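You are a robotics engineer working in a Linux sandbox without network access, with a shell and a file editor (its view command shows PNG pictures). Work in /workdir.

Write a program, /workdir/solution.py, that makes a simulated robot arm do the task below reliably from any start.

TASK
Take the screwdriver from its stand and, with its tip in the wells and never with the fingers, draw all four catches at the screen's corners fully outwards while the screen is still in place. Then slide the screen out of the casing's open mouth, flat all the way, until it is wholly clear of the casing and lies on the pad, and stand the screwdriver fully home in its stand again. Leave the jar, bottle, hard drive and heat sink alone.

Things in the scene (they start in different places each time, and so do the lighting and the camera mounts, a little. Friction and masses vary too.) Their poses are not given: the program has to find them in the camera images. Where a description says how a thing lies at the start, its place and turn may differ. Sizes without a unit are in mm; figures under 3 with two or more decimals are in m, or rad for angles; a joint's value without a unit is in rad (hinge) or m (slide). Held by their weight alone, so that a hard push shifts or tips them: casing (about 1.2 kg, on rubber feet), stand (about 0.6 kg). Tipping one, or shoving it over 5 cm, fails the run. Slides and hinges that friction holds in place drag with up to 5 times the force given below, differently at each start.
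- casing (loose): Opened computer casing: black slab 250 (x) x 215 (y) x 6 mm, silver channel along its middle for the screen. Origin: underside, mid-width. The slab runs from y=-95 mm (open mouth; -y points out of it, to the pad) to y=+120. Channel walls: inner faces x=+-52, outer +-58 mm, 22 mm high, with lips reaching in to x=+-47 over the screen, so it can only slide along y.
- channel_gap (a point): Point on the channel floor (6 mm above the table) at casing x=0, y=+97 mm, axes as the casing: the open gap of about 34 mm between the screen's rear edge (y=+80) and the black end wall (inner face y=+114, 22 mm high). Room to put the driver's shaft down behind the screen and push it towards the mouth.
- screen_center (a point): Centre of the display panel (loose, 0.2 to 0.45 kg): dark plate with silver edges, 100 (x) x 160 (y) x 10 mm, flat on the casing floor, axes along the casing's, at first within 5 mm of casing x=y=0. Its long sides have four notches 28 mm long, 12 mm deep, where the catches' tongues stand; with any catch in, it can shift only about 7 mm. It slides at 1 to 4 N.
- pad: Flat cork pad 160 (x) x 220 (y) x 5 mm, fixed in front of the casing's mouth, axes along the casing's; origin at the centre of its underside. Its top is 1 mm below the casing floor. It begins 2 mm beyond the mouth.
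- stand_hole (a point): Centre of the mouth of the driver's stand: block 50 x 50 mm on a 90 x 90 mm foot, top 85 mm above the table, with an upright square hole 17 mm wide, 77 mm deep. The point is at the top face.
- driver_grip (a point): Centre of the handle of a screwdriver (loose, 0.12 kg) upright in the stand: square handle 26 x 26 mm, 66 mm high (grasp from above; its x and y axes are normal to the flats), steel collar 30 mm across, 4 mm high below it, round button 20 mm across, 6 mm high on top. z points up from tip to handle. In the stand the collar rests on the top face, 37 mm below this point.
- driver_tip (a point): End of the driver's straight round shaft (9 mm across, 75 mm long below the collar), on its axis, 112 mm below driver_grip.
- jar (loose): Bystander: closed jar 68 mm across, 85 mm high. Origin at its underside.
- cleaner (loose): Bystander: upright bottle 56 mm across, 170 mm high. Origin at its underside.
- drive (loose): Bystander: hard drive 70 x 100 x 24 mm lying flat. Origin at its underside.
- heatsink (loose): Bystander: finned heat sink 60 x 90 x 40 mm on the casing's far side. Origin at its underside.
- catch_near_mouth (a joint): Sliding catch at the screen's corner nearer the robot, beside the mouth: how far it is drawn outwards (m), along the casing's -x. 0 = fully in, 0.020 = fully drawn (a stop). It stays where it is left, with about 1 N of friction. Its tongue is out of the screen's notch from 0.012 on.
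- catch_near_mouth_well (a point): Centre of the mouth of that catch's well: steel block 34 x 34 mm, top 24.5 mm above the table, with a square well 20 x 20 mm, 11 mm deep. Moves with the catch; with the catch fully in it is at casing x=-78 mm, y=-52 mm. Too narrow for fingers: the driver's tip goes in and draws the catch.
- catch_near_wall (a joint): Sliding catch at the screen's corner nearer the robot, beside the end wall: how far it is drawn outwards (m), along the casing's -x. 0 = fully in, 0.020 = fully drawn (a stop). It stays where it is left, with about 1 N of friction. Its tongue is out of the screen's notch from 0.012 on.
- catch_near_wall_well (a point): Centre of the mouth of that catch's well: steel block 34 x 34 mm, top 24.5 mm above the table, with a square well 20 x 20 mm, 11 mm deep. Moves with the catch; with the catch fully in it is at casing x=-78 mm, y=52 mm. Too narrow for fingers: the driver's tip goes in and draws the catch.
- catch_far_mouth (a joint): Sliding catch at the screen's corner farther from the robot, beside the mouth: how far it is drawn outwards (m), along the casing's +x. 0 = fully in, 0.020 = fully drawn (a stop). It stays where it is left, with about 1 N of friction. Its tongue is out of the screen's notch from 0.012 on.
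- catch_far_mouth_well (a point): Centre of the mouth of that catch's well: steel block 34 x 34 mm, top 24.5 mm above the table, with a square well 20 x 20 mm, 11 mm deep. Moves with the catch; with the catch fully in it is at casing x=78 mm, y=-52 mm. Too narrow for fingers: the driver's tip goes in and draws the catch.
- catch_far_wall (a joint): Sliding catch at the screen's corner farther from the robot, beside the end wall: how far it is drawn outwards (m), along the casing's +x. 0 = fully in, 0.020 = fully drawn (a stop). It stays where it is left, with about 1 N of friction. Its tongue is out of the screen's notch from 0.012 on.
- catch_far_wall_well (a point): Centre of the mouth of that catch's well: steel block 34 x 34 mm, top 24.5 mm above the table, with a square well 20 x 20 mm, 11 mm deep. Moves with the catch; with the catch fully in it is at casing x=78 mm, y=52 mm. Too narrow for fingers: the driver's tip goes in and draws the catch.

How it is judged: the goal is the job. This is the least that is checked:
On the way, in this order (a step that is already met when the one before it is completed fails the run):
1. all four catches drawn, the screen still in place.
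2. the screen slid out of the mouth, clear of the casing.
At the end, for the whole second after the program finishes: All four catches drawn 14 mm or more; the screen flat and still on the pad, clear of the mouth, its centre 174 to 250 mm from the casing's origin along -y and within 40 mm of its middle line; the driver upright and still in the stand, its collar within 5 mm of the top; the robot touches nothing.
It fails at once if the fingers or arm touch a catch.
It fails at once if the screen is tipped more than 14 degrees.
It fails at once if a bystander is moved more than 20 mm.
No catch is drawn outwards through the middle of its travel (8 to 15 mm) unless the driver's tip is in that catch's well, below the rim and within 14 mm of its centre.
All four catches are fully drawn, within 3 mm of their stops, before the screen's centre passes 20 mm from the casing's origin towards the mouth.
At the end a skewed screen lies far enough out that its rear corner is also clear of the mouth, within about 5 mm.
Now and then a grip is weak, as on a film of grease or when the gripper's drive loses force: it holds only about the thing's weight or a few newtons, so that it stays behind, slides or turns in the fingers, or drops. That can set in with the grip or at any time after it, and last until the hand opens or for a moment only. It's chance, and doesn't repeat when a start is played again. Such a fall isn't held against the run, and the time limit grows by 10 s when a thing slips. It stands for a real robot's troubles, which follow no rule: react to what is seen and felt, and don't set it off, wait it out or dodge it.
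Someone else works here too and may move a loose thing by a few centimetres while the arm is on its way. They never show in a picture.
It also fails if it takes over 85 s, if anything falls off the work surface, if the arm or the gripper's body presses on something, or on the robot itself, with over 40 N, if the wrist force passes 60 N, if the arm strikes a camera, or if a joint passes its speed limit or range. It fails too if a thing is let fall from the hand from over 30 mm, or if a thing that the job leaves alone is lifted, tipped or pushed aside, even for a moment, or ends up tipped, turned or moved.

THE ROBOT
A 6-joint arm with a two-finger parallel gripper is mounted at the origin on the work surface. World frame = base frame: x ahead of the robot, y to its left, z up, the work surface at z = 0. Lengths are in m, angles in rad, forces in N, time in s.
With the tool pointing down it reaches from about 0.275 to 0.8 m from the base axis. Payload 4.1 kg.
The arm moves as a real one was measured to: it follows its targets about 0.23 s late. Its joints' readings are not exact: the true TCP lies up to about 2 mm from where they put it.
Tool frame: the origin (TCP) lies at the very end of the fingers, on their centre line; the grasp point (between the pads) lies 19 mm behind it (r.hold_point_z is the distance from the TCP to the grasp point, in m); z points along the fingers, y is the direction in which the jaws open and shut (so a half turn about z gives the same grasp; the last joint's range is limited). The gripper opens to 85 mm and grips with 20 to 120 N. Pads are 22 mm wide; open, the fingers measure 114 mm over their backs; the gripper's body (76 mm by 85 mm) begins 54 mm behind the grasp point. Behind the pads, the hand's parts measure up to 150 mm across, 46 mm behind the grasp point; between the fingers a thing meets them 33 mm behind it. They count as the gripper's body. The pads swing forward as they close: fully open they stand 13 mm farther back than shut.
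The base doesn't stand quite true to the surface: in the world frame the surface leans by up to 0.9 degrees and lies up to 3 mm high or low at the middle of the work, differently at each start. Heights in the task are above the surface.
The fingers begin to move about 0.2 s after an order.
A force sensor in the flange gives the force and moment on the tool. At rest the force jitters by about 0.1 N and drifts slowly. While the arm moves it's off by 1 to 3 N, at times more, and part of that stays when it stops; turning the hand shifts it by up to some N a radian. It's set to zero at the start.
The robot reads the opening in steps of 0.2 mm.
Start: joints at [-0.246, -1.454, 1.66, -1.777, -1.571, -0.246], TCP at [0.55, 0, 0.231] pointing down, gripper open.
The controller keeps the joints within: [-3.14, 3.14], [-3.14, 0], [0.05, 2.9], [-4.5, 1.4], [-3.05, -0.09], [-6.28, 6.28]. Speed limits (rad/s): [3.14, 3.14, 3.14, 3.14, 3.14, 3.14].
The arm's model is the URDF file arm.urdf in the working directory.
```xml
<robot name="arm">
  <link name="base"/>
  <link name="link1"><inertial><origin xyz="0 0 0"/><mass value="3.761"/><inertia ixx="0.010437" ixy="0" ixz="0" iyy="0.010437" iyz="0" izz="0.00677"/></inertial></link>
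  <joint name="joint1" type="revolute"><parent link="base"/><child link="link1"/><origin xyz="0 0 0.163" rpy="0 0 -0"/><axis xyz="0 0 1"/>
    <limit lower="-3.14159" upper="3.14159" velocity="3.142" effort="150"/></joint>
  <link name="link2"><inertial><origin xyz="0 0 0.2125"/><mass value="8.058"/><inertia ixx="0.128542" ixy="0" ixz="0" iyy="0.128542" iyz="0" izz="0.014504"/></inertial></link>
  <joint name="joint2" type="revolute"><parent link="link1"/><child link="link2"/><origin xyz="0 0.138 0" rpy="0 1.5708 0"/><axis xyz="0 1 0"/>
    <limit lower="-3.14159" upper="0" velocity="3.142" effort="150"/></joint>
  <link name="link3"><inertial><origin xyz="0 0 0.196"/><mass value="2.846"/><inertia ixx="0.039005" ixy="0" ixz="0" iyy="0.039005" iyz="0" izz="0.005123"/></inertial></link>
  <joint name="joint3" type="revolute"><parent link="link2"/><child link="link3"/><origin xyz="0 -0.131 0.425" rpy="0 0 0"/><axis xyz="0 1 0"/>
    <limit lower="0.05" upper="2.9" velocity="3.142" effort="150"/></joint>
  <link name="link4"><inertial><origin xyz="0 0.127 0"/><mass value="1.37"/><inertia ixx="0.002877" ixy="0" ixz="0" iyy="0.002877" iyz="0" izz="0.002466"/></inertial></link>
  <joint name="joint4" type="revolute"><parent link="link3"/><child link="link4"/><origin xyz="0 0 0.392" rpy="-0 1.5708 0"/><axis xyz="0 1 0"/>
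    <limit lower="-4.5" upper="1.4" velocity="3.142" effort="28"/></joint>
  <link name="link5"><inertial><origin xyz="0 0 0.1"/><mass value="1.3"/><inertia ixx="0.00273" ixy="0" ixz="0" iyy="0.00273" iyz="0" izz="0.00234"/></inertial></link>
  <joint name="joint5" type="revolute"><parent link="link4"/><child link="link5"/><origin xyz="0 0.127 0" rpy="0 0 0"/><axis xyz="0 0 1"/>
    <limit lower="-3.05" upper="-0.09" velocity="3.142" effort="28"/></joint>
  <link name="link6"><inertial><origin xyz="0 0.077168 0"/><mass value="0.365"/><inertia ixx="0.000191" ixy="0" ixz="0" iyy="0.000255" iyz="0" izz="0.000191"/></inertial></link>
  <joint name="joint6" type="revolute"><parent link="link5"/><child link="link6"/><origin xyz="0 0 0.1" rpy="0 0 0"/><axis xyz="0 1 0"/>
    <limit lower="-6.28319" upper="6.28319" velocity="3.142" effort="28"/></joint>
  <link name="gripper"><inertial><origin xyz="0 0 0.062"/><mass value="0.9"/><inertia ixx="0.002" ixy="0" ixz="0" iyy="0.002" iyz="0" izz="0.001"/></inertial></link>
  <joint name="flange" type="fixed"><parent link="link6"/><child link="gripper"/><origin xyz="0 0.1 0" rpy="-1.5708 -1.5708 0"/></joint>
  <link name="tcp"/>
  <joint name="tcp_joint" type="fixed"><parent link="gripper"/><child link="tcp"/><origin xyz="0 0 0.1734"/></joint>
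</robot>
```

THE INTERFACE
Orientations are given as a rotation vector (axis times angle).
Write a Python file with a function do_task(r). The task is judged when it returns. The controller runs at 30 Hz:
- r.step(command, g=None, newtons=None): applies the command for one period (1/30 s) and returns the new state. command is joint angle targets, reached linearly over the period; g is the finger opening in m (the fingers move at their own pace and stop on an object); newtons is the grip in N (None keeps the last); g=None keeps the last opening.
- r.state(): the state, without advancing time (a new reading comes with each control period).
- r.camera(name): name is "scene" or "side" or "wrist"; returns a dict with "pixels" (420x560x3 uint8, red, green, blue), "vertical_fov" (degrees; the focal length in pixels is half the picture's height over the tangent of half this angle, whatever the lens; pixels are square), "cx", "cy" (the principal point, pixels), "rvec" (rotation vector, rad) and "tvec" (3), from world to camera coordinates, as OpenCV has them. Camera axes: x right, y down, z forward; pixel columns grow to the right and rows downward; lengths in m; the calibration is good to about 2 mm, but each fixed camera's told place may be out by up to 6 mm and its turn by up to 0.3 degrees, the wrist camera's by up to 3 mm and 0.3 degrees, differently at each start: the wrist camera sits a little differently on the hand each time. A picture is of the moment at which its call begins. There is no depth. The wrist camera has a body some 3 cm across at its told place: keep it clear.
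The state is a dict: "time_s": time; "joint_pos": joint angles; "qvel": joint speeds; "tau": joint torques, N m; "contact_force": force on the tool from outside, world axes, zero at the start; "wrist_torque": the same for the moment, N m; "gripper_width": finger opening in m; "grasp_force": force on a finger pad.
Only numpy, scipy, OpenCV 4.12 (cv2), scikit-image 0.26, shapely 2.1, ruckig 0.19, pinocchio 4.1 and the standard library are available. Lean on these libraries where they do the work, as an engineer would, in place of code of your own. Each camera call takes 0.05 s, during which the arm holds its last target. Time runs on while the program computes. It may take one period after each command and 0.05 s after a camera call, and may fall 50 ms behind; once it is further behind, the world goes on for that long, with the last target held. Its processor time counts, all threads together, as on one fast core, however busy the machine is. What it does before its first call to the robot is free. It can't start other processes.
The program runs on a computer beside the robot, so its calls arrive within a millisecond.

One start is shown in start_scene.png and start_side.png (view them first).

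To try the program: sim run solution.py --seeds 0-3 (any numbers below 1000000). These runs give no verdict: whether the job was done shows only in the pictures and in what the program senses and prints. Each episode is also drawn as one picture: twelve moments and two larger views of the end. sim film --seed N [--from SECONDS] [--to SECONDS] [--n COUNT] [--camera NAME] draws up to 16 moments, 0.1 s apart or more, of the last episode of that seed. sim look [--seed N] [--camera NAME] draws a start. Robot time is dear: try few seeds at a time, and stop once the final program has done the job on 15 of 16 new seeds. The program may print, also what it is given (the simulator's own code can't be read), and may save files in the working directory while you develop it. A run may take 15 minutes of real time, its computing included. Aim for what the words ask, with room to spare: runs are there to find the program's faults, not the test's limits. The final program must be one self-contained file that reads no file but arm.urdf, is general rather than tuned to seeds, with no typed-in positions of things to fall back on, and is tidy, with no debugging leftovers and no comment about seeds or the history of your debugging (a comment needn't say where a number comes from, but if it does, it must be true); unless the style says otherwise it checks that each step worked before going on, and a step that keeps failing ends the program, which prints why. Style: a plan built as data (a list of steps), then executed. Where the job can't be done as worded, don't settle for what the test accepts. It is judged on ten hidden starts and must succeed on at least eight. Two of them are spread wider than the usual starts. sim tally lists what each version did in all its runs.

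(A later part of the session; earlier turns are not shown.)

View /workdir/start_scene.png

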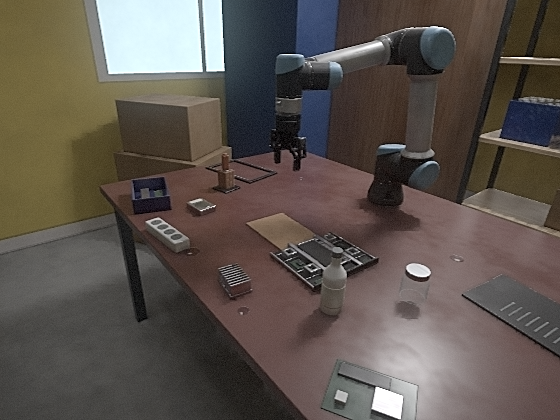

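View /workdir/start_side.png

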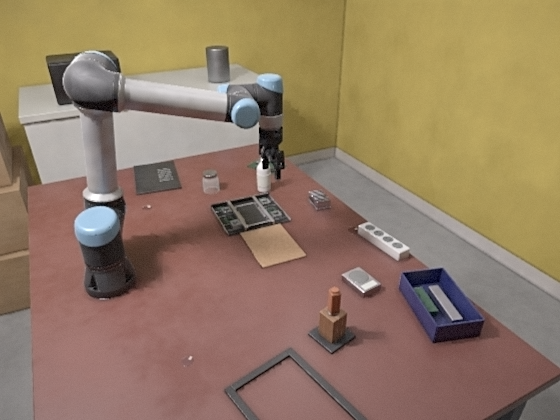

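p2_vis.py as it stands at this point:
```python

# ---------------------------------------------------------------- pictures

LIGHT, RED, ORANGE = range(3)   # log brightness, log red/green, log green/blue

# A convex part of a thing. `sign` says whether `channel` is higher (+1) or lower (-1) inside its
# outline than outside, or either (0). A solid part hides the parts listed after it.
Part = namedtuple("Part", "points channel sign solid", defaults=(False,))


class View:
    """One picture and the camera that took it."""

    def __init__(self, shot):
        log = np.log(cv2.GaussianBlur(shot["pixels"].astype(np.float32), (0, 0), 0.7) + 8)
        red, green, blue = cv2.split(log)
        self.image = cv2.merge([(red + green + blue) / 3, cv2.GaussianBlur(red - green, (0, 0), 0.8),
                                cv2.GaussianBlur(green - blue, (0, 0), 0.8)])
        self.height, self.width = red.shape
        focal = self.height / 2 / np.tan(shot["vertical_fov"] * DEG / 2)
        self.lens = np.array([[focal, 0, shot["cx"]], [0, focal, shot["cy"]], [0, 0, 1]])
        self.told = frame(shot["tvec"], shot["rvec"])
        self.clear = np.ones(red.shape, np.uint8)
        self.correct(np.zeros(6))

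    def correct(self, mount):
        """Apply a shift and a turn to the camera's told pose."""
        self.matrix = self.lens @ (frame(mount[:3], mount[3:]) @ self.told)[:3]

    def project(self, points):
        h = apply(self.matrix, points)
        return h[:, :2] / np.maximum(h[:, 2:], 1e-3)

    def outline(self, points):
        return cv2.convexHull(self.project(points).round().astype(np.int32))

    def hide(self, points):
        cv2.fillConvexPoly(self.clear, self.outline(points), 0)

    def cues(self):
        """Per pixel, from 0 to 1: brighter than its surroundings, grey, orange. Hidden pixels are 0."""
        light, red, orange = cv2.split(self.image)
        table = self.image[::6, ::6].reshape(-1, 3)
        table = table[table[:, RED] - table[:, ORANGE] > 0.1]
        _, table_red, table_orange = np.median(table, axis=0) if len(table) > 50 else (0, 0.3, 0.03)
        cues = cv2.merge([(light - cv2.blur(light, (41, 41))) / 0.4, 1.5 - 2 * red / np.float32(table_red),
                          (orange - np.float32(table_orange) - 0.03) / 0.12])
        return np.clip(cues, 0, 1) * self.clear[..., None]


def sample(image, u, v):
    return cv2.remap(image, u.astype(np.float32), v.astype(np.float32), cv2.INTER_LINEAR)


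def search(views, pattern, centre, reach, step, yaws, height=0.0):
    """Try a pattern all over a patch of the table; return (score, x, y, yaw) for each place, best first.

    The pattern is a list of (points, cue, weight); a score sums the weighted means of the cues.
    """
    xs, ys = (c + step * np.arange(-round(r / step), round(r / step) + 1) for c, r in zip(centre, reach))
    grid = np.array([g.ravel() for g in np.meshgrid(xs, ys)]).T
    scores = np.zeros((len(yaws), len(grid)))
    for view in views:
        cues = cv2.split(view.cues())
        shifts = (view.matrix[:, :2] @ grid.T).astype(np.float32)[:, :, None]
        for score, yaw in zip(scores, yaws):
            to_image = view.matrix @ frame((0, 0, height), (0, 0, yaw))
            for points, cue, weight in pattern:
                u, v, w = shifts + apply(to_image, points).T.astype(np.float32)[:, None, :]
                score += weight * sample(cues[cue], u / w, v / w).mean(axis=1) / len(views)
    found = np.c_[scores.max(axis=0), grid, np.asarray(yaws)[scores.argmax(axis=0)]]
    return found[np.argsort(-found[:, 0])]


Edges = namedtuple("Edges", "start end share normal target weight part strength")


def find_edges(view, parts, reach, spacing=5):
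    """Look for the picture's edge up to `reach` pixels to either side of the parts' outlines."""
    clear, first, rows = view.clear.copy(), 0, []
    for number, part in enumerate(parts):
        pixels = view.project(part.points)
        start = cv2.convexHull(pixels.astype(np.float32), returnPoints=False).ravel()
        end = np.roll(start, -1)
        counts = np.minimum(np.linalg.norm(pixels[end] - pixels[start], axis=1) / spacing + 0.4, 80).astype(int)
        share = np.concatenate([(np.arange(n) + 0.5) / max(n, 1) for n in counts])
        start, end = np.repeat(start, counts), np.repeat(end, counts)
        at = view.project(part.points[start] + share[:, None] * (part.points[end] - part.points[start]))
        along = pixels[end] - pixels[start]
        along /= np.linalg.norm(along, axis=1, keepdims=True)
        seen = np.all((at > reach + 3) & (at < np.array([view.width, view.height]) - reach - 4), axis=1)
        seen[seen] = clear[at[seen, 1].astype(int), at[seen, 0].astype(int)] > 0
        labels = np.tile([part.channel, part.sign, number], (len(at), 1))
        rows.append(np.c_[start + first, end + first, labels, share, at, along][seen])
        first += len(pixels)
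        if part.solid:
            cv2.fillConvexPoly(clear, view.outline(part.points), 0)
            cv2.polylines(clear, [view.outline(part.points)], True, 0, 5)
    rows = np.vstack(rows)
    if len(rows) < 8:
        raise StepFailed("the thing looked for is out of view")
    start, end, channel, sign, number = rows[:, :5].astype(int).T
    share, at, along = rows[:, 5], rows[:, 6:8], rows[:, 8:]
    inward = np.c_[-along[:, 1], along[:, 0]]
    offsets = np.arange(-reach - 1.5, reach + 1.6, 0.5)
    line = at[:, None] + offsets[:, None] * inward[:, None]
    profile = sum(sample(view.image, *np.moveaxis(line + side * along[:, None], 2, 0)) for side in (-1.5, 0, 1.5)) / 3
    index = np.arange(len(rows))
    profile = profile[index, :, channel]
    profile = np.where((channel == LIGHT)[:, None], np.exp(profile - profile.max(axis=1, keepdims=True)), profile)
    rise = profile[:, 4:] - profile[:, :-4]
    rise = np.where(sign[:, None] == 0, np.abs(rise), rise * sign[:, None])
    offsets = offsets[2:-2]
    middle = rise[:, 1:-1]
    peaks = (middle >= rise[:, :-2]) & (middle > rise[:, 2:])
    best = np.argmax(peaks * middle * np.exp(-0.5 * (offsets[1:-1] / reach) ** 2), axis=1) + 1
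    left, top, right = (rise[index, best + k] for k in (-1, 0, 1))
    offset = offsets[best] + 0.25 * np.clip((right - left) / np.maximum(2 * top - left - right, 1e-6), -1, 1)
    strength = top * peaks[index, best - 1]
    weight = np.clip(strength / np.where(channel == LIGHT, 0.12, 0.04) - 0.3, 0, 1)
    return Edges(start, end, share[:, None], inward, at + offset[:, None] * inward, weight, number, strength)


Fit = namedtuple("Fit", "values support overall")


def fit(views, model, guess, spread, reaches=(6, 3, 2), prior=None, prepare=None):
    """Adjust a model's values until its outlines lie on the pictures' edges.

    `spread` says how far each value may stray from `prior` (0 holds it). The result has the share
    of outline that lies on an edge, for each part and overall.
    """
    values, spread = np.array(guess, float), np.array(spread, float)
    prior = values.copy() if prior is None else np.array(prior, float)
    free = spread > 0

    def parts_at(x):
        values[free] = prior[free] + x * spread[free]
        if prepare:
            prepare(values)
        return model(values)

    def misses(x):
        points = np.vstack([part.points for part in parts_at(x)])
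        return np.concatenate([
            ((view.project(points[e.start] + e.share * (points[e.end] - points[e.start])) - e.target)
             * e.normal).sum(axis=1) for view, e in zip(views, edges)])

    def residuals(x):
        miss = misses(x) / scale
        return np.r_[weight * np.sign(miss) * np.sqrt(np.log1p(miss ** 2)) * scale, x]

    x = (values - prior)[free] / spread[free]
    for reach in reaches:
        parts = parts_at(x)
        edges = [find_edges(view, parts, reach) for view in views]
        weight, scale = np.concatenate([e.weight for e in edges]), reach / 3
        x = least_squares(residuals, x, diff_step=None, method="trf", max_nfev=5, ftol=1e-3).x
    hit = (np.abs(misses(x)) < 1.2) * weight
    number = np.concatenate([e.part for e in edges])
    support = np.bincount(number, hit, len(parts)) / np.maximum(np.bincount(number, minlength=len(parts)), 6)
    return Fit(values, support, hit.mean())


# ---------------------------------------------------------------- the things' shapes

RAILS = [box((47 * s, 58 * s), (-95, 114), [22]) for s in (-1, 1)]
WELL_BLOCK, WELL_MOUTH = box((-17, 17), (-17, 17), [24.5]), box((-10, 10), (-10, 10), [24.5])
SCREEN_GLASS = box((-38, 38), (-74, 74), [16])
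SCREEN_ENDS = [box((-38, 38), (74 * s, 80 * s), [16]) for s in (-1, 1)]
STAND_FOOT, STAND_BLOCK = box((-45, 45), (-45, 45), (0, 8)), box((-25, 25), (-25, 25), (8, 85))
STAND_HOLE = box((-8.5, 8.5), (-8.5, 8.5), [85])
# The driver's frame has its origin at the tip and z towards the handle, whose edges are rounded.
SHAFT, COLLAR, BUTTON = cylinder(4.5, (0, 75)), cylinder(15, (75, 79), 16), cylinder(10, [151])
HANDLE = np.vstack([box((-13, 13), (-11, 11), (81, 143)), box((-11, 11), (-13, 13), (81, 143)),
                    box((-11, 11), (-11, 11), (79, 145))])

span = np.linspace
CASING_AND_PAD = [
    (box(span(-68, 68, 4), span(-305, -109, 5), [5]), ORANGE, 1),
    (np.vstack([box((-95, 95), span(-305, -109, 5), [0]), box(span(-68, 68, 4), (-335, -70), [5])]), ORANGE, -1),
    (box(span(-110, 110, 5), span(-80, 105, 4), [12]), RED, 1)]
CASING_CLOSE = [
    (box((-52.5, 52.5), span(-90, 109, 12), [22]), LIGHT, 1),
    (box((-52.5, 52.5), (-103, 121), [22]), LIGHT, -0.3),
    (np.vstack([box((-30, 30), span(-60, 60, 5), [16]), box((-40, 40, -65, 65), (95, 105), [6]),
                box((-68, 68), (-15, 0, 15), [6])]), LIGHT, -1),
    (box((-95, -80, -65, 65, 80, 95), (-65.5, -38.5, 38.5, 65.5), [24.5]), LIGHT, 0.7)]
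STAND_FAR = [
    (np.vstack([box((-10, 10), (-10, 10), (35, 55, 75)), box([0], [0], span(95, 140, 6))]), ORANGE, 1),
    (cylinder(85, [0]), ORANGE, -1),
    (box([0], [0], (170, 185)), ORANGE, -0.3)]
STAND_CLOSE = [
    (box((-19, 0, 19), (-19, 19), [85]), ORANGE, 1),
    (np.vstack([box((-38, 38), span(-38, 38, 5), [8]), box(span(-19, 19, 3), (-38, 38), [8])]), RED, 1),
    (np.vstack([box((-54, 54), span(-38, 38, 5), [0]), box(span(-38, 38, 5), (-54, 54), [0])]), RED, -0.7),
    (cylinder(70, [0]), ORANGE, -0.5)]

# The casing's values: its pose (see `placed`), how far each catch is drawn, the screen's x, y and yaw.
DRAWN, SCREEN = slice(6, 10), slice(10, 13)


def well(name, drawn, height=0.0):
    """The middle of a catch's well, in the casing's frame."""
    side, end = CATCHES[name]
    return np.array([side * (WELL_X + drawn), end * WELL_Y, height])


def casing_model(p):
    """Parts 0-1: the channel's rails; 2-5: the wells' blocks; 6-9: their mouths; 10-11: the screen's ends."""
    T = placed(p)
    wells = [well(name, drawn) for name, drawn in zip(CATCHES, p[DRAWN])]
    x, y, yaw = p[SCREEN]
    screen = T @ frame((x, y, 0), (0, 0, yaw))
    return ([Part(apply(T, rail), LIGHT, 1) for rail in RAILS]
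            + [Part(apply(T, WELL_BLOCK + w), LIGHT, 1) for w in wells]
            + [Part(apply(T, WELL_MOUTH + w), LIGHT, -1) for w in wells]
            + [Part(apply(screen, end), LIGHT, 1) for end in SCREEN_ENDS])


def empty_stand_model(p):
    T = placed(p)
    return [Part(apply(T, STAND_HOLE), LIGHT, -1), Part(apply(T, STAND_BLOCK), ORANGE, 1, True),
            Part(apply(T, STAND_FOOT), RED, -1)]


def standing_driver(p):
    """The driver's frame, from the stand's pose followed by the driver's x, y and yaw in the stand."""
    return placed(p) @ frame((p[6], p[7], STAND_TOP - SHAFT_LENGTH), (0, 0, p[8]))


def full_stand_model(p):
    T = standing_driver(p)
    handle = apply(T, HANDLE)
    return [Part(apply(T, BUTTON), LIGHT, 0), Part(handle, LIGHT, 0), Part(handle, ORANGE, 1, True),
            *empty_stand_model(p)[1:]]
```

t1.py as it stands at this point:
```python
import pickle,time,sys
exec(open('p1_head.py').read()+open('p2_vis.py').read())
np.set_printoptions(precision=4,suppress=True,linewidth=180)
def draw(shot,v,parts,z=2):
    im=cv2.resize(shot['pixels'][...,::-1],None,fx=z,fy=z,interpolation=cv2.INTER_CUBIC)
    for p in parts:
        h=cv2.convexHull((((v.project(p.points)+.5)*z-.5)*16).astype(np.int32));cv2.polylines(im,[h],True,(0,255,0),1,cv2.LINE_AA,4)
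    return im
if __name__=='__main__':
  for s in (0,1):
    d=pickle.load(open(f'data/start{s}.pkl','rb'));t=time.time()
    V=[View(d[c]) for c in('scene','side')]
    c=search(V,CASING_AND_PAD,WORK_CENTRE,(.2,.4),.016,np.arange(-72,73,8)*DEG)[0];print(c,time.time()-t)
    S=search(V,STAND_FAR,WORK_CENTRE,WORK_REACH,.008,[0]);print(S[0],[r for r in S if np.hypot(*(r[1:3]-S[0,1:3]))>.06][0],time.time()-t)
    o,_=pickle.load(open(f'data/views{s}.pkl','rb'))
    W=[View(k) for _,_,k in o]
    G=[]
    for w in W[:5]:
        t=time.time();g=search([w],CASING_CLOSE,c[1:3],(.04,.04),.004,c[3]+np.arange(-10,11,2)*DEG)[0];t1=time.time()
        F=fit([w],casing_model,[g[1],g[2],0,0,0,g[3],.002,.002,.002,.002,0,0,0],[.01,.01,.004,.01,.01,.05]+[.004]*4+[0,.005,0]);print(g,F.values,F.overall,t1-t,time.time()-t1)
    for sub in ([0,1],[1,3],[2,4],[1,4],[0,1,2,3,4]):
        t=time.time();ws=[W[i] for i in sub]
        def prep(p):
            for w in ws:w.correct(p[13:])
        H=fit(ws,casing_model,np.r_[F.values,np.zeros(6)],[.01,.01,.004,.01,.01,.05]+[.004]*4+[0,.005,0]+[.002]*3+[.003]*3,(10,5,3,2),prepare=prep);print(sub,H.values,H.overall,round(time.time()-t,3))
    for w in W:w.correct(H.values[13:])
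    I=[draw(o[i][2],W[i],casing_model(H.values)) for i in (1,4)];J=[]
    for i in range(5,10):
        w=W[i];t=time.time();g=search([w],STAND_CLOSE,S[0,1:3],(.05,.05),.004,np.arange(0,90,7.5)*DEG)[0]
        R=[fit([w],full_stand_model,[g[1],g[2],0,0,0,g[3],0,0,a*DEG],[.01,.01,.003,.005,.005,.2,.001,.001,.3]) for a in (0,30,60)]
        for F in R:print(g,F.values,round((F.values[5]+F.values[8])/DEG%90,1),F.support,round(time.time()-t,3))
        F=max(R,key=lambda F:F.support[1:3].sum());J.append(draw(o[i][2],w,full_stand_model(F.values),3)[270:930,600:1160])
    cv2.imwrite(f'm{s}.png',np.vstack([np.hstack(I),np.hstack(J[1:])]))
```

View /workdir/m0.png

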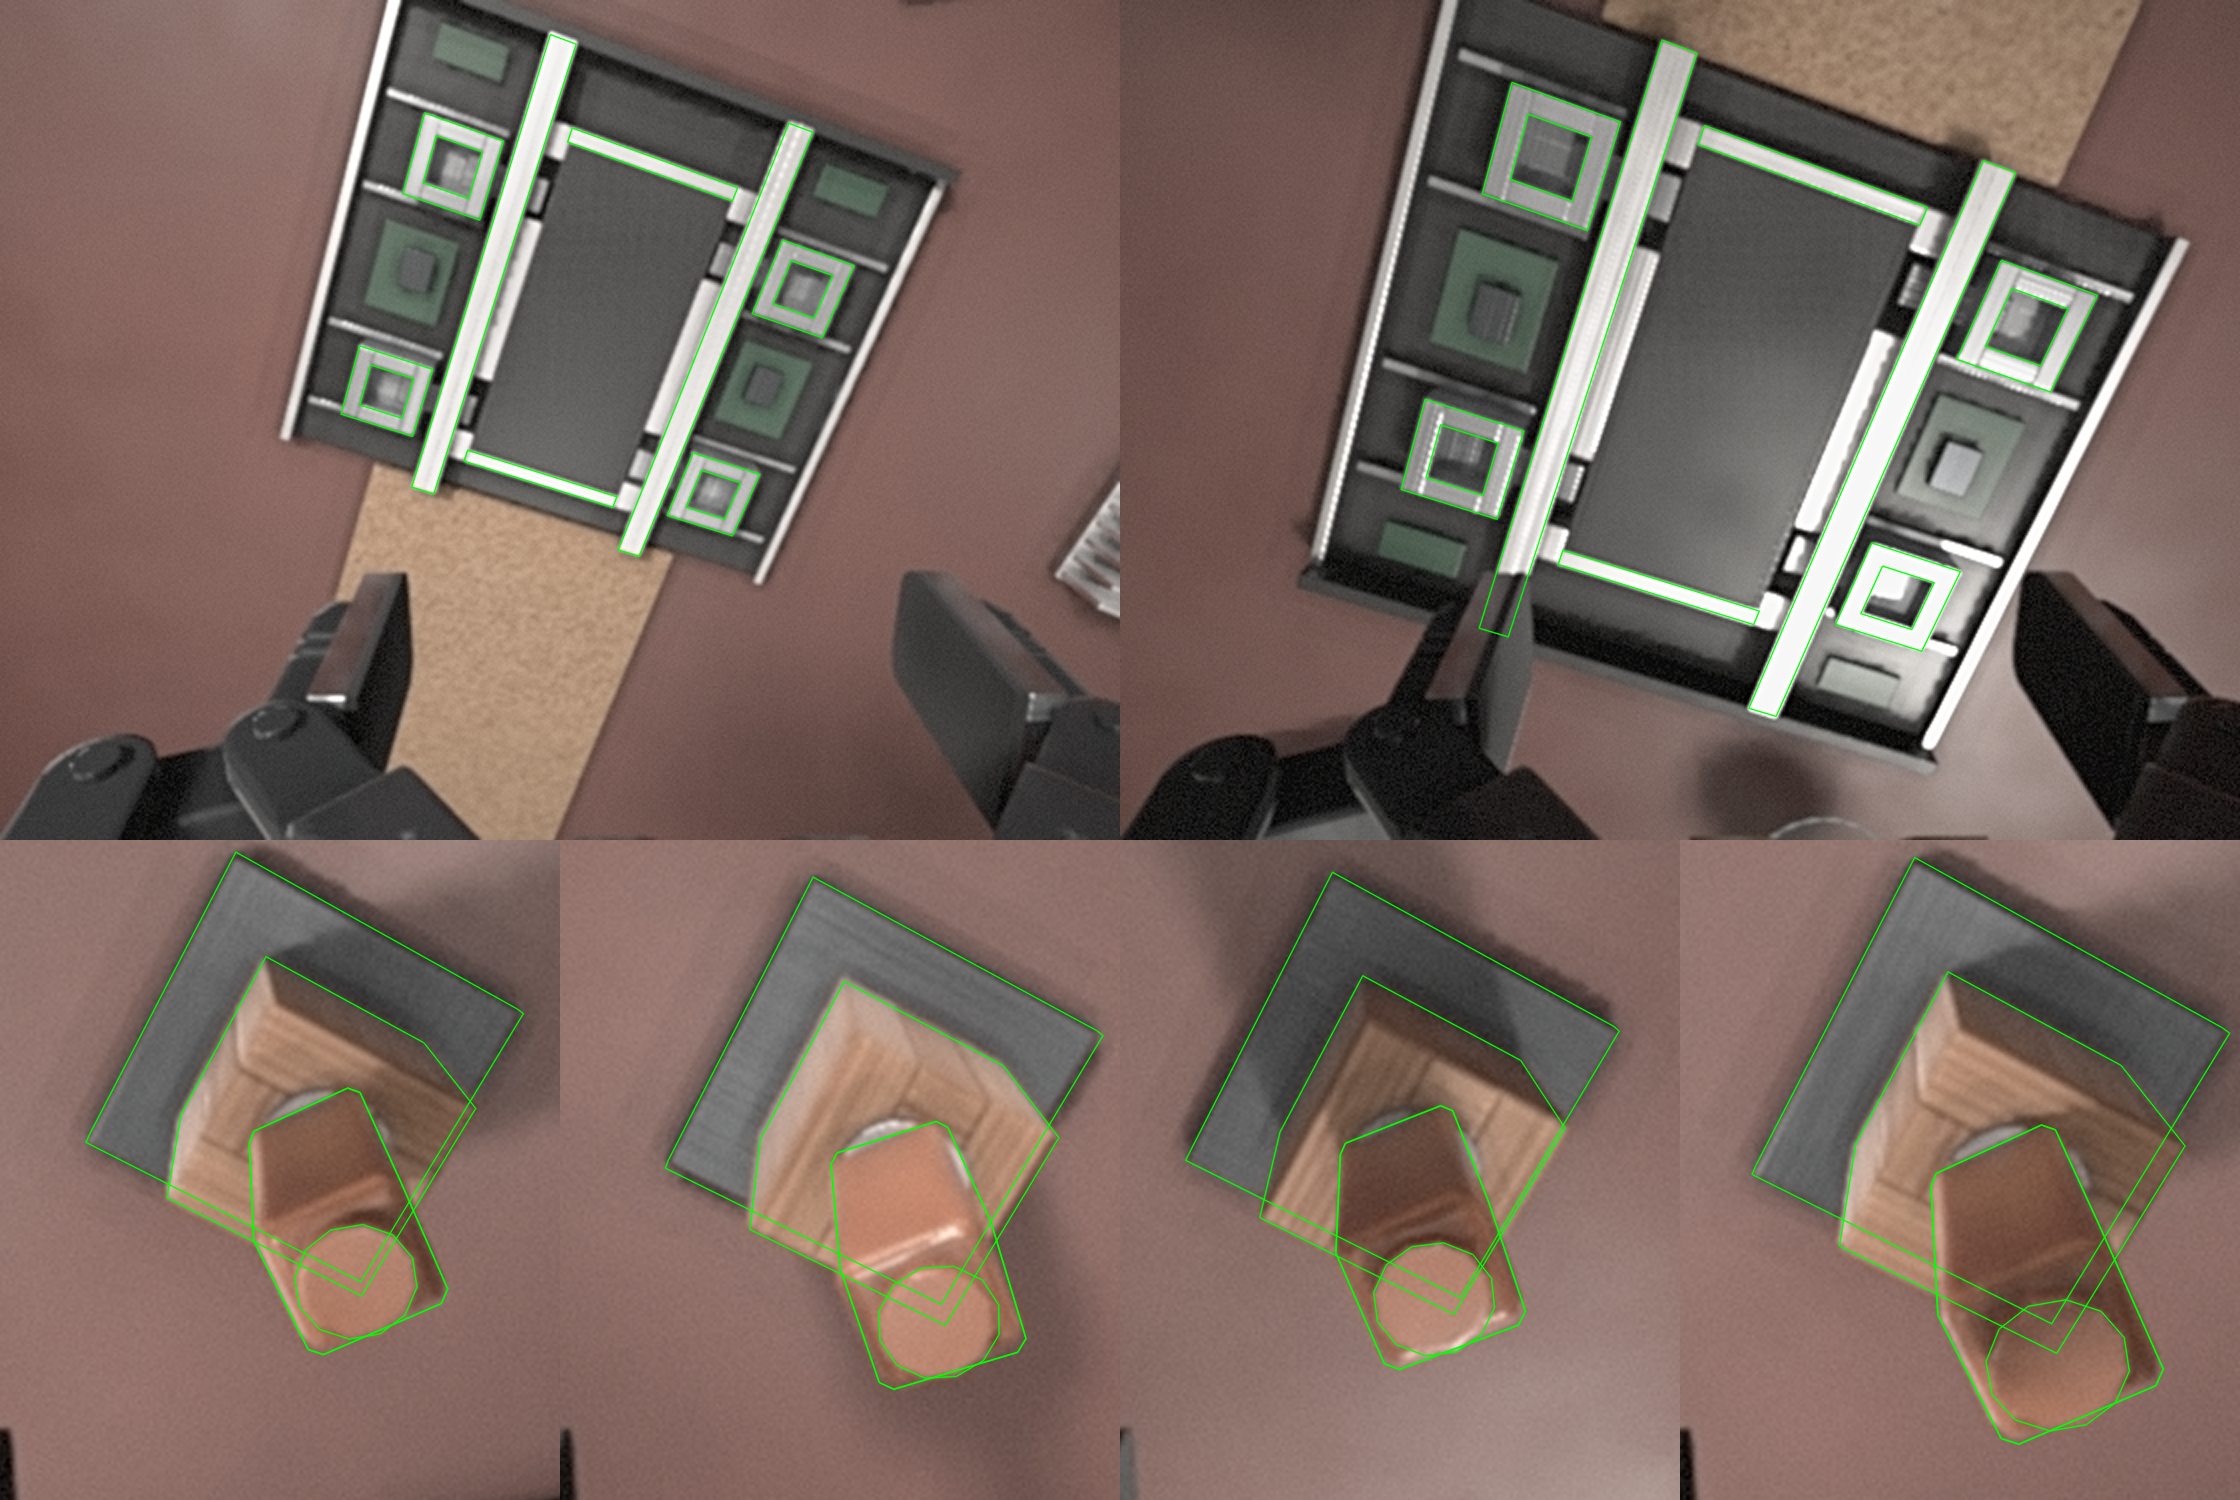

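```bash
cd /workdir; python - <<'E'
s=open('p2_vis.py').read()
s=s.replace('''# log brightness, log red/green, log green/blue''','''# brightness, red minus green, green minus blue''')
s=s.replace('''        log = np.log(cv2.GaussianBlur(shot["pixels"].astype(np.float32), (0, 0), 0.7) + 8)
        red, green, blue = cv2.split(log)
        self.image = cv2.merge([(red + green + blue) / 3, cv2.GaussianBlur(red - green, (0, 0), 0.8),
''','''        red, green, blue = cv2.split(cv2.GaussianBlur(shot["pixels"].astype(np.float32), (0, 0), 0.7))
        self.image = cv2.merge([0.3 * red + 0.59 * green + 0.11 * blue + 8, cv2.GaussianBlur(red - green, (0, 0), 0.8),
''')
s=s.replace('''        table = self.image[::6, ::6].reshape(-1, 3)
        table = table[table[:, RED] - table[:, ORANGE] > 0.1]
        _, table_red, table_orange = np.median(table, axis=0) if len(table) > 50 else (0, 0.3, 0.03)
''','''        light, red, orange = np.log(light), red / light, orange / light
        table = np.c_[red[::6, ::6].ravel(), orange[::6, ::6].ravel()]
        table = table[table[:, 0] - table[:, 1] > 0.1]
        table_red, table_orange = np.median(table, axis=0) if len(table) > 50 else (0.3, 0.03)
''').replace("(orange - np.float32(table_orange) - 0.03) / 0.12","(orange - np.float32(table_orange) - 0.03) / 0.1")
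s=s.replace('''    profile = profile[index, :, channel]
    profile = np.where((channel == LIGHT)[:, None], np.exp(profile - profile.max(axis=1, keepdims=True)), profile)
''','''    profile = profile[index, :, channel] / profile[:, :, LIGHT].max(axis=1, keepdims=True)
''').replace("0.12, 0.04","0.1, 0.025")
s=s.replace('''            *empty_stand_model(p)[1:]]''','''            *empty_stand_model(p)[1:]]''')
s=s.replace('''    return [Part(apply(T, STAND_HOLE), LIGHT, -1), Part(apply(T, STAND_BLOCK), ORANGE, 1, True),
            Part(apply(T, STAND_FOOT), RED, -1)]''','''    block = apply(T, STAND_BLOCK)
    return [Part(apply(T, STAND_HOLE), LIGHT, -1), Part(block, LIGHT, 0), Part(block, ORANGE, 1, True),
            Part(apply(T, STAND_FOOT), RED, -1)]''')
open('p2_vis.py','w').write(s)
E
python t1.py | cut -c1-200
cat > t2.py <<'E'
exec(open('t1.py').read().split("if __name__")[0])
K=[0,0]
def project(self,p):
    h=apply(self.matrix,p);u=h[:,:2]/h[:,2:];c=self.lens[:2,2];n=(u-c)/self.lens[0,0];return c+(u-c)*(1+K[1]+K[0]*np.minimum((n**2).sum(1,keepdims=True),1))
View.project=project
for s,g in ((0,[.505,.1654,.003,0,0,-.33]),(1,[.562,.139,-.001,0,0,.323])):
    o,_=pickle.load(open(f'data/views{s}.pkl','rb'));ws=[View(k) for _,_,k in o[:5]]
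    for sp in ([0,0],[.1,0],[.1,.01]):
        def prep(p):
            K[:]=p[19:]
            for w in ws:w.correct(p[13:19])
        H=fit(ws,casing_model,np.r_[g,[.002]*4,np.zeros(11)],[.01,.01,.004,.01,.01,.05]+[.004]*4+[0,.005,0]+[.002]*3+[.003]*3+sp,(10,5,3,2,2),prepare=prep);print(H.values[:6],H.values[13:],H.overall)
E
python t2.py
```

```text
[ 1.3987  0.498   0.16   -0.2793] 0.07432365417480469
[ 0.6799  0.522  -0.448   0.    ] [ 0.4738  0.49   -0.504   0.    ] 0.14838671684265137
[ 1.5184  0.502   0.168  -0.3142] [ 0.5028  0.1665  0.0032  0.0164  0.005  -0.3307  0.0027  0.0034  0.0014  0.002   0.      0.0033  0.    ] 0.9745745057051403 0.01433706283569336 0.05131888389587402
[ 1.5632  0.502   0.164  -0.3491] [ 0.5043  0.1635  0.0033  0.0097 -0.0007 -0.3291  0.0023  0.0033  0.0012  0.002   0.      0.0031  0.    ] 0.9826266595295498 0.014984130859375 0.04101681709289551
[ 1.4265  0.506   0.164  -0.3491] [ 0.5047  0.1632  0.0031  0.0096  0.0028 -0.3294  0.0025  0.0034  0.0013  0.0021  0.      0.0031  0.    ] 0.9734491866360884 0.014825105667114258 0.04785895347595215
[ 1.3877  0.502   0.164  -0.3142] [ 0.503   0.1656  0.0032  0.0229  0.0039 -0.3308  0.0024  0.0034  0.0014  0.0021  0.      0.0032  0.    ] 0.937407198084942 0.01475834846496582 0.052457571029663086
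[ 1.3487  0.502   0.168  -0.3491] [ 0.5052  0.1674  0.003   0.017  -0.0005 -0.3312  0.0025  0.0034  0.0015  0.0019  0.      0.0034  0.    ] 0.9040487718979517 0.01503610610961914 0.05426740646362305
[0, 1] [ 0.505   0.1658  0.0033  0.02    0.0011 -0.3301  0.0023  0.0033  0.0014  0.002   0.      0.0031  0.     -0.0002  0.0011  0.0002 -0.0026 -0.0015 -0.0004] 0.9782584379477338 0.113
[1, 3] [ 0.5046  0.1655  0.0032  0.0208  0.0004 -0.3304  0.0023  0.0033  0.0014  0.0021  0.      0.0031  0.      0.0005  0.0007  0.0002 -0.0029 -0.002  -0.0007] 0.9514099221292177 0.127
[2, 4] [ 0.5049  0.1653  0.0028  0.0149  0.0033 -0.3302  0.0025  0.0033  0.0014  0.002   0.      0.0032  0.      0.0001  0.001   0.0003 -0.0038 -0.001  -0.0003] 0.9541261841770813 0.127
[1, 4] [ 0.5047  0.1656  0.0029  0.0161  0.002  -0.3304  0.0024  0.0033  0.0015  0.002   0.      0.0033  0.     -0.0003  0.0009  0.0003 -0.0029 -0.0004 -0.    ] 0.9515035029497193 0.098
[0, 1, 2, 3, 4] [ 0.505   0.1654  0.0032  0.0142  0.0032 -0.331   0.0025  0.0033  0.0014  0.0021  0.      0.0032  0.      0.0016  0.0018  0.0005 -0.0007 -0.006  -0.0022] 0.9483327645757802 0.177
[ 1.3432  0.514  -0.46    1.1781] [ 0.5154 -0.4573 -0.0031  0.0033  0.0002  1.0779 -0.001  -0.      0.0294] 63.4 [0.7583 0.2819 0.0466 0.8686 0.8708 1.    ] 0.078
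[ 1.3432  0.514  -0.46    1.1781] [ 0.5154 -0.4573 -0.0034  0.003   0.0004  1.0785 -0.0004 -0.0005  0.9198] 24.5 [0.5194 0.6093 0.3078 0.8722 0.8754 1.    ] 0.078
[ 1.3432  0.514  -0.46    1.1781] [ 0.5154 -0.4573 -0.0035  0.0029  0.0003  1.0777 -0.0004 -0.0005  0.9301] 25.0 [0.5318 0.6099 0.3283 0.872  0.8757 1.    ] 0.078
[ 1.3523  0.514  -0.456   1.0472] [ 0.515  -0.4574 -0.004   0.0028 -0.0045  1.0795  0.0007  0.0017 -0.0951] 56.4 [0.2268 0.292  0.0905 0.7586 0.8404 1.    ] 0.105
[ 1.3523  0.514  -0.456   1.0472] [ 0.5151 -0.4574 -0.0037  0.0029 -0.0032  1.0792  0.0006  0.001   0.6368] 8.3 [0.2566 0.3424 0.1089 0.7629 0.8441 1.    ] 0.105
[ 1.3523  0.514  -0.456   1.0472] [ 0.515  -0.4574 -0.0046  0.0039 -0.0045  1.0798 -0.0007 -0.0006  0.9275] 25.0 [0.6703 0.7046 0.2867 0.7633 0.8634 1.    ] 0.105
[ 1.3266  0.518  -0.456   1.1781] [ 0.5156 -0.4578 -0.0041  0.0043 -0.0051  1.0818 -0.     -0.0013  0.079 ] 66.5 [0.5756 0.2185 0.0793 0.9999 0.8699 1.    ] 0.114
[ 1.3266  0.518  -0.456   1.1781] [ 0.5156 -0.4578 -0.0042  0.0045 -0.0053  1.082  -0.0004 -0.001   0.8086] 18.3 [0.6289 0.3784 0.3679 1.     0.8723 1.    ] 0.115
[ 1.3266  0.518  -0.456   1.1781] [ 0.5156 -0.4578 -0.004   0.0037 -0.0044  1.082   0.0002 -0.0015  1.0528] 32.3 [0.4221 0.2888 0.2794 0.9996 0.8722 1.    ] 0.115
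[ 1.2795  0.514  -0.46    1.1781] [ 0.5153 -0.4568 -0.0048  0.0033 -0.004   1.0816 -0.0007 -0.0006  0.0857] 66.9 [0.6387 0.2424 0.0052 0.6675 0.8077 1.    ] 0.108
[ 1.2795  0.514  -0.46    1.1781] [ 0.5153 -0.4568 -0.0052  0.0022 -0.0042  1.0821 -0.0011 -0.0007  0.8522] 20.8 [0.7551 0.5141 0.2634 0.6676 0.8115 1.    ] 0.108
[ 1.2795  0.514  -0.46    1.1781] [ 0.5152 -0.4566 -0.0055  0.0028 -0.0039  1.0821 -0.0009 -0.0006  0.8691] 21.8 [0.7239 0.5708 0.2952 0.6658 0.8121 1.    ] 0.108
[ 1.3793  0.514  -0.46    1.1781] [ 0.5149 -0.4574 -0.0034  0.0052 -0.0031  1.08   -0.0011 -0.0002  0.305 ] 79.4 [0.3406 0.1716 0.0632 0.8426 0.858  1.    ] 0.114
[ 1.3793  0.514  -0.46    1.1781] [ 0.5148 -0.4573 -0.0041  0.0054 -0.0043  1.0805 -0.0012 -0.0007  0.8078] 18.2 [0.3817 0.4487 0.2844 0.8215 0.859  1.    ] 0.114
[ 1.3793  0.514  -0.46    1.1781] [ 0.5148 -0.4573 -0.004   0.0055 -0.0033  1.0801 -0.001  -0.0003  0.9227] 24.8 [0.375  0.6538 0.2706 0.8302 0.8568 1.    ] 0.114
[1.4415 0.562  0.128  0.2793] 0.06698751449584961
[0.7787 0.514  0.336  0.    ] [0.4189 0.466  0.296  0.    ] 0.12776589393615723
[1.5289 0.558  0.144  0.3142] [ 0.5602  0.1424 -0.001   0.0086  0.0161  0.3232  0.0029  0.0037  0.0045  0.      0.     -0.0007  0.    ] 0.9724487586789837 0.012463569641113281 0.04350876808166504
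[1.5464 0.558  0.136  0.3142] [ 0.5593  0.1374 -0.0012  0.0045  0.0114  0.3233  0.003   0.0038  0.0044 -0.      0.     -0.0008  0.    ] 0.9858610628459947 0.011888980865478516 0.03788614273071289
[1.4418 0.558  0.136  0.3142] [ 0.5594  0.1371 -0.0014  0.003   0.0136  0.3233  0.0031  0.0038  0.0044  0.      0.     -0.0008  0.    ] 0.9869415786173854 0.012697458267211914 0.047739267349243164
[1.4063 0.558  0.14   0.3142] [ 0.5602  0.1417 -0.0016  0.0089  0.0189  0.3228  0.0029  0.0039  0.0005  0.      0.     -0.0008  0.    ] 0.8894533090575719 0.012484312057495117 0.04759621620178223
[1.4119 0.566  0.14   0.3491] [ 0.5648  0.1405 -0.0012  0.0077  0.0125  0.3223  0.0031  0.0037  0.0044 -0.0004  0.     -0.0006  0.    ] 0.9477868307107105 0.012463569641113281 0.05157661437988281
[0, 1] [ 0.5621  0.1395 -0.0012  0.0095  0.0167  0.3232  0.0028  0.0037  0.0045 -0.0001  0.     -0.0008  0.     -0.0022  0.001   0.0003 -0.0024 -0.0019 -0.0002] 0.9757711881050859 0.1
[1, 3] [ 0.5618  0.1392 -0.0015  0.0078  0.0163  0.3232  0.0029  0.0038  0.0046  0.      0.     -0.0008  0.     -0.0021  0.0008  0.0003 -0.0024 -0.0012  0.    ] 0.9641944680637584 0.116
[2, 4] [ 0.562   0.1389 -0.0014  0.0061  0.0154  0.3233  0.003   0.0038  0.0045 -0.0001  0.     -0.0007  0.     -0.0025  0.001   0.0004 -0.0024 -0.0007  0.0003] 0.9717052366660566 0.128
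[1, 4] [ 0.562   0.139  -0.0013  0.0065  0.0155  0.3232  0.003   0.0037  0.0045 -0.0001  0.     -0.0007  0.     -0.0024  0.001   0.0003 -0.0016 -0.0009  0.0002] 0.9691344977804642 0.122
[0, 1, 2, 3, 4] [ 0.562   0.139  -0.0013  0.0064  0.0167  0.3231  0.0029  0.0038  0.0045 -0.      0.     -0.0007  0.     -0.002   0.0016  0.0005 -0.0002 -0.0024 -0.0005] 0.9646865624948305 0.251
[1.2247 0.502  0.336  0.    ] [ 0.498   0.3339 -0.0034  0.0013  0.0055  0.0468  0.0011 -0.0007  0.2194] 15.2 [0.5398 0.4586 0.1115 0.5171 0.8221 1.    ] 0.101
[1.2247 0.502  0.336  0.    ] [ 0.498   0.3339 -0.0037  0.0012  0.0055  0.0464  0.0012 -0.0006  0.2743] 18.4 [0.5517 0.4733 0.1265 0.517  0.8219 1.    ] 0.101
[1.2247 0.502  0.336  0.    ] [ 0.4981  0.334  -0.0033  0.0011  0.005   0.047   0.0014  0.0014  1.2203] 72.6 [0.3795 0.2271 0.0344 0.5438 0.8028 1.    ] 0.101
[1.2428 0.502  0.332  0.1309] [ 0.4981  0.3335 -0.0037  0.0003  0.0063  0.0479  0.0013 -0.0008  0.2565] 17.4 [0.4738 0.5823 0.1492 0.3795 0.8331 1.    ] 0.111
[1.2428 0.502  0.332  0.1309] [ 0.498   0.3335 -0.0039  0.0007  0.0071  0.048   0.0012 -0.0011  0.4769] 30.1 [0.4121 0.3401 0.1181 0.352  0.8389 1.    ] 0.111
[1.2428 0.502  0.332  0.1309] [ 0.4981  0.3335 -0.0035  0.0016  0.0058  0.0485  0.0013 -0.0005  0.9923] 59.6 [0.4849 0.2974 0.0272 0.3389 0.8337 1.    ] 0.111
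[1.3905 0.502  0.336  0.    ] [ 0.4989  0.3329 -0.0026 -0.0012  0.0133  0.0463  0.0017  0.0005 -0.1158] 86.0 [0.364  0.2341 0.1426 0.9313 0.8572 1.    ] 0.106
[1.3905 0.502  0.336  0.    ] [ 0.499   0.3328 -0.0034 -0.0011  0.0124  0.0467  0.0004  0.0003  0.3507] 22.8 [0.4937 0.4537 0.3933 0.902  0.8655 1.    ] 0.106
[1.3905 0.502  0.336  0.    ] [ 0.4989  0.3329 -0.003  -0.      0.0128  0.0462 -0.0001  0.0004  1.0407] 62.3 [0.4791 0.1947 0.0869 0.936  0.8553 1.    ] 0.106
[1.2897 0.498  0.332  0.1309] [ 0.4991  0.334  -0.0024  0.0004  0.0106  0.0487 -0.0018 -0.0006  0.0979] 8.4 [0.2912 0.1984 0.1216 0.8752 0.7783 0.942 ] 0.112
[1.2897 0.498  0.332  0.1309] [ 0.499   0.3341 -0.0026  0.0018  0.0122  0.0484 -0.0007 -0.0008  0.4935] 31.0 [0.5812 0.3536 0.1421 0.8983 0.7866 0.9275] 0.113
[1.2897 0.498  0.332  0.1309] [ 0.4991  0.334  -0.0025  0.002   0.0114  0.0487 -0.0005 -0.0009  0.9837] 59.1 [0.6577 0.3189 0.0427 0.8966 0.782  0.942 ] 0.113
[1.2588 0.502  0.332  0.1309] [ 0.498   0.3334 -0.004   0.0009  0.0075  0.0459  0.0009 -0.0008  0.2801] 18.7 [0.5047 0.5349 0.1731 0.4155 0.8426 0.9828] 0.121
[1.2588 0.502  0.332  0.1309] [ 0.498   0.3334 -0.004   0.0012  0.0074  0.0454  0.0012 -0.0011  0.4586] 28.9 [0.4955 0.4155 0.1814 0.4254 0.8579 0.9955] 0.121
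[1.2588 0.502  0.332  0.1309] [ 0.498   0.3335 -0.0037  0.0017  0.0063  0.0455  0.0011 -0.0006  0.9753] 58.5 [0.4791 0.2681 0.0165 0.4071 0.8553 0.9956] 0.121
[ 0.505   0.1653  0.0032  0.0135  0.0033 -0.331 ] [ 0.0016  0.0018  0.0005 -0.0006 -0.0061 -0.0022  0.      0.    ] 0.9470419356245541
[ 0.505   0.1654  0.0029  0.0136  0.0034 -0.331 ] [ 0.0015  0.0018  0.0006 -0.0009 -0.0061 -0.0022  0.0102  0.    ] 0.9457767240714047
[ 0.505   0.1654  0.0021  0.014   0.0032 -0.3311] [ 0.0016  0.0019  0.0008 -0.0013 -0.0061 -0.0022  0.0132  0.0032] 0.9479922587038312
[ 0.562   0.139  -0.0012  0.0062  0.0164  0.3231] [-0.002   0.0016  0.0005 -0.0002 -0.0024 -0.0005  0.      0.    ] 0.9639254890265788
[ 0.562   0.139  -0.0012  0.0062  0.0163  0.3231] [-0.002   0.0016  0.0005 -0.0002 -0.0024 -0.0004 -0.0012  0.    ] 0.9639116255619894
[ 0.562   0.139  -0.0023  0.0067  0.0161  0.3231] [-0.0019  0.0017  0.0009 -0.0007 -0.0025 -0.0005  0.0009  0.0045] 0.9657757314833261
```

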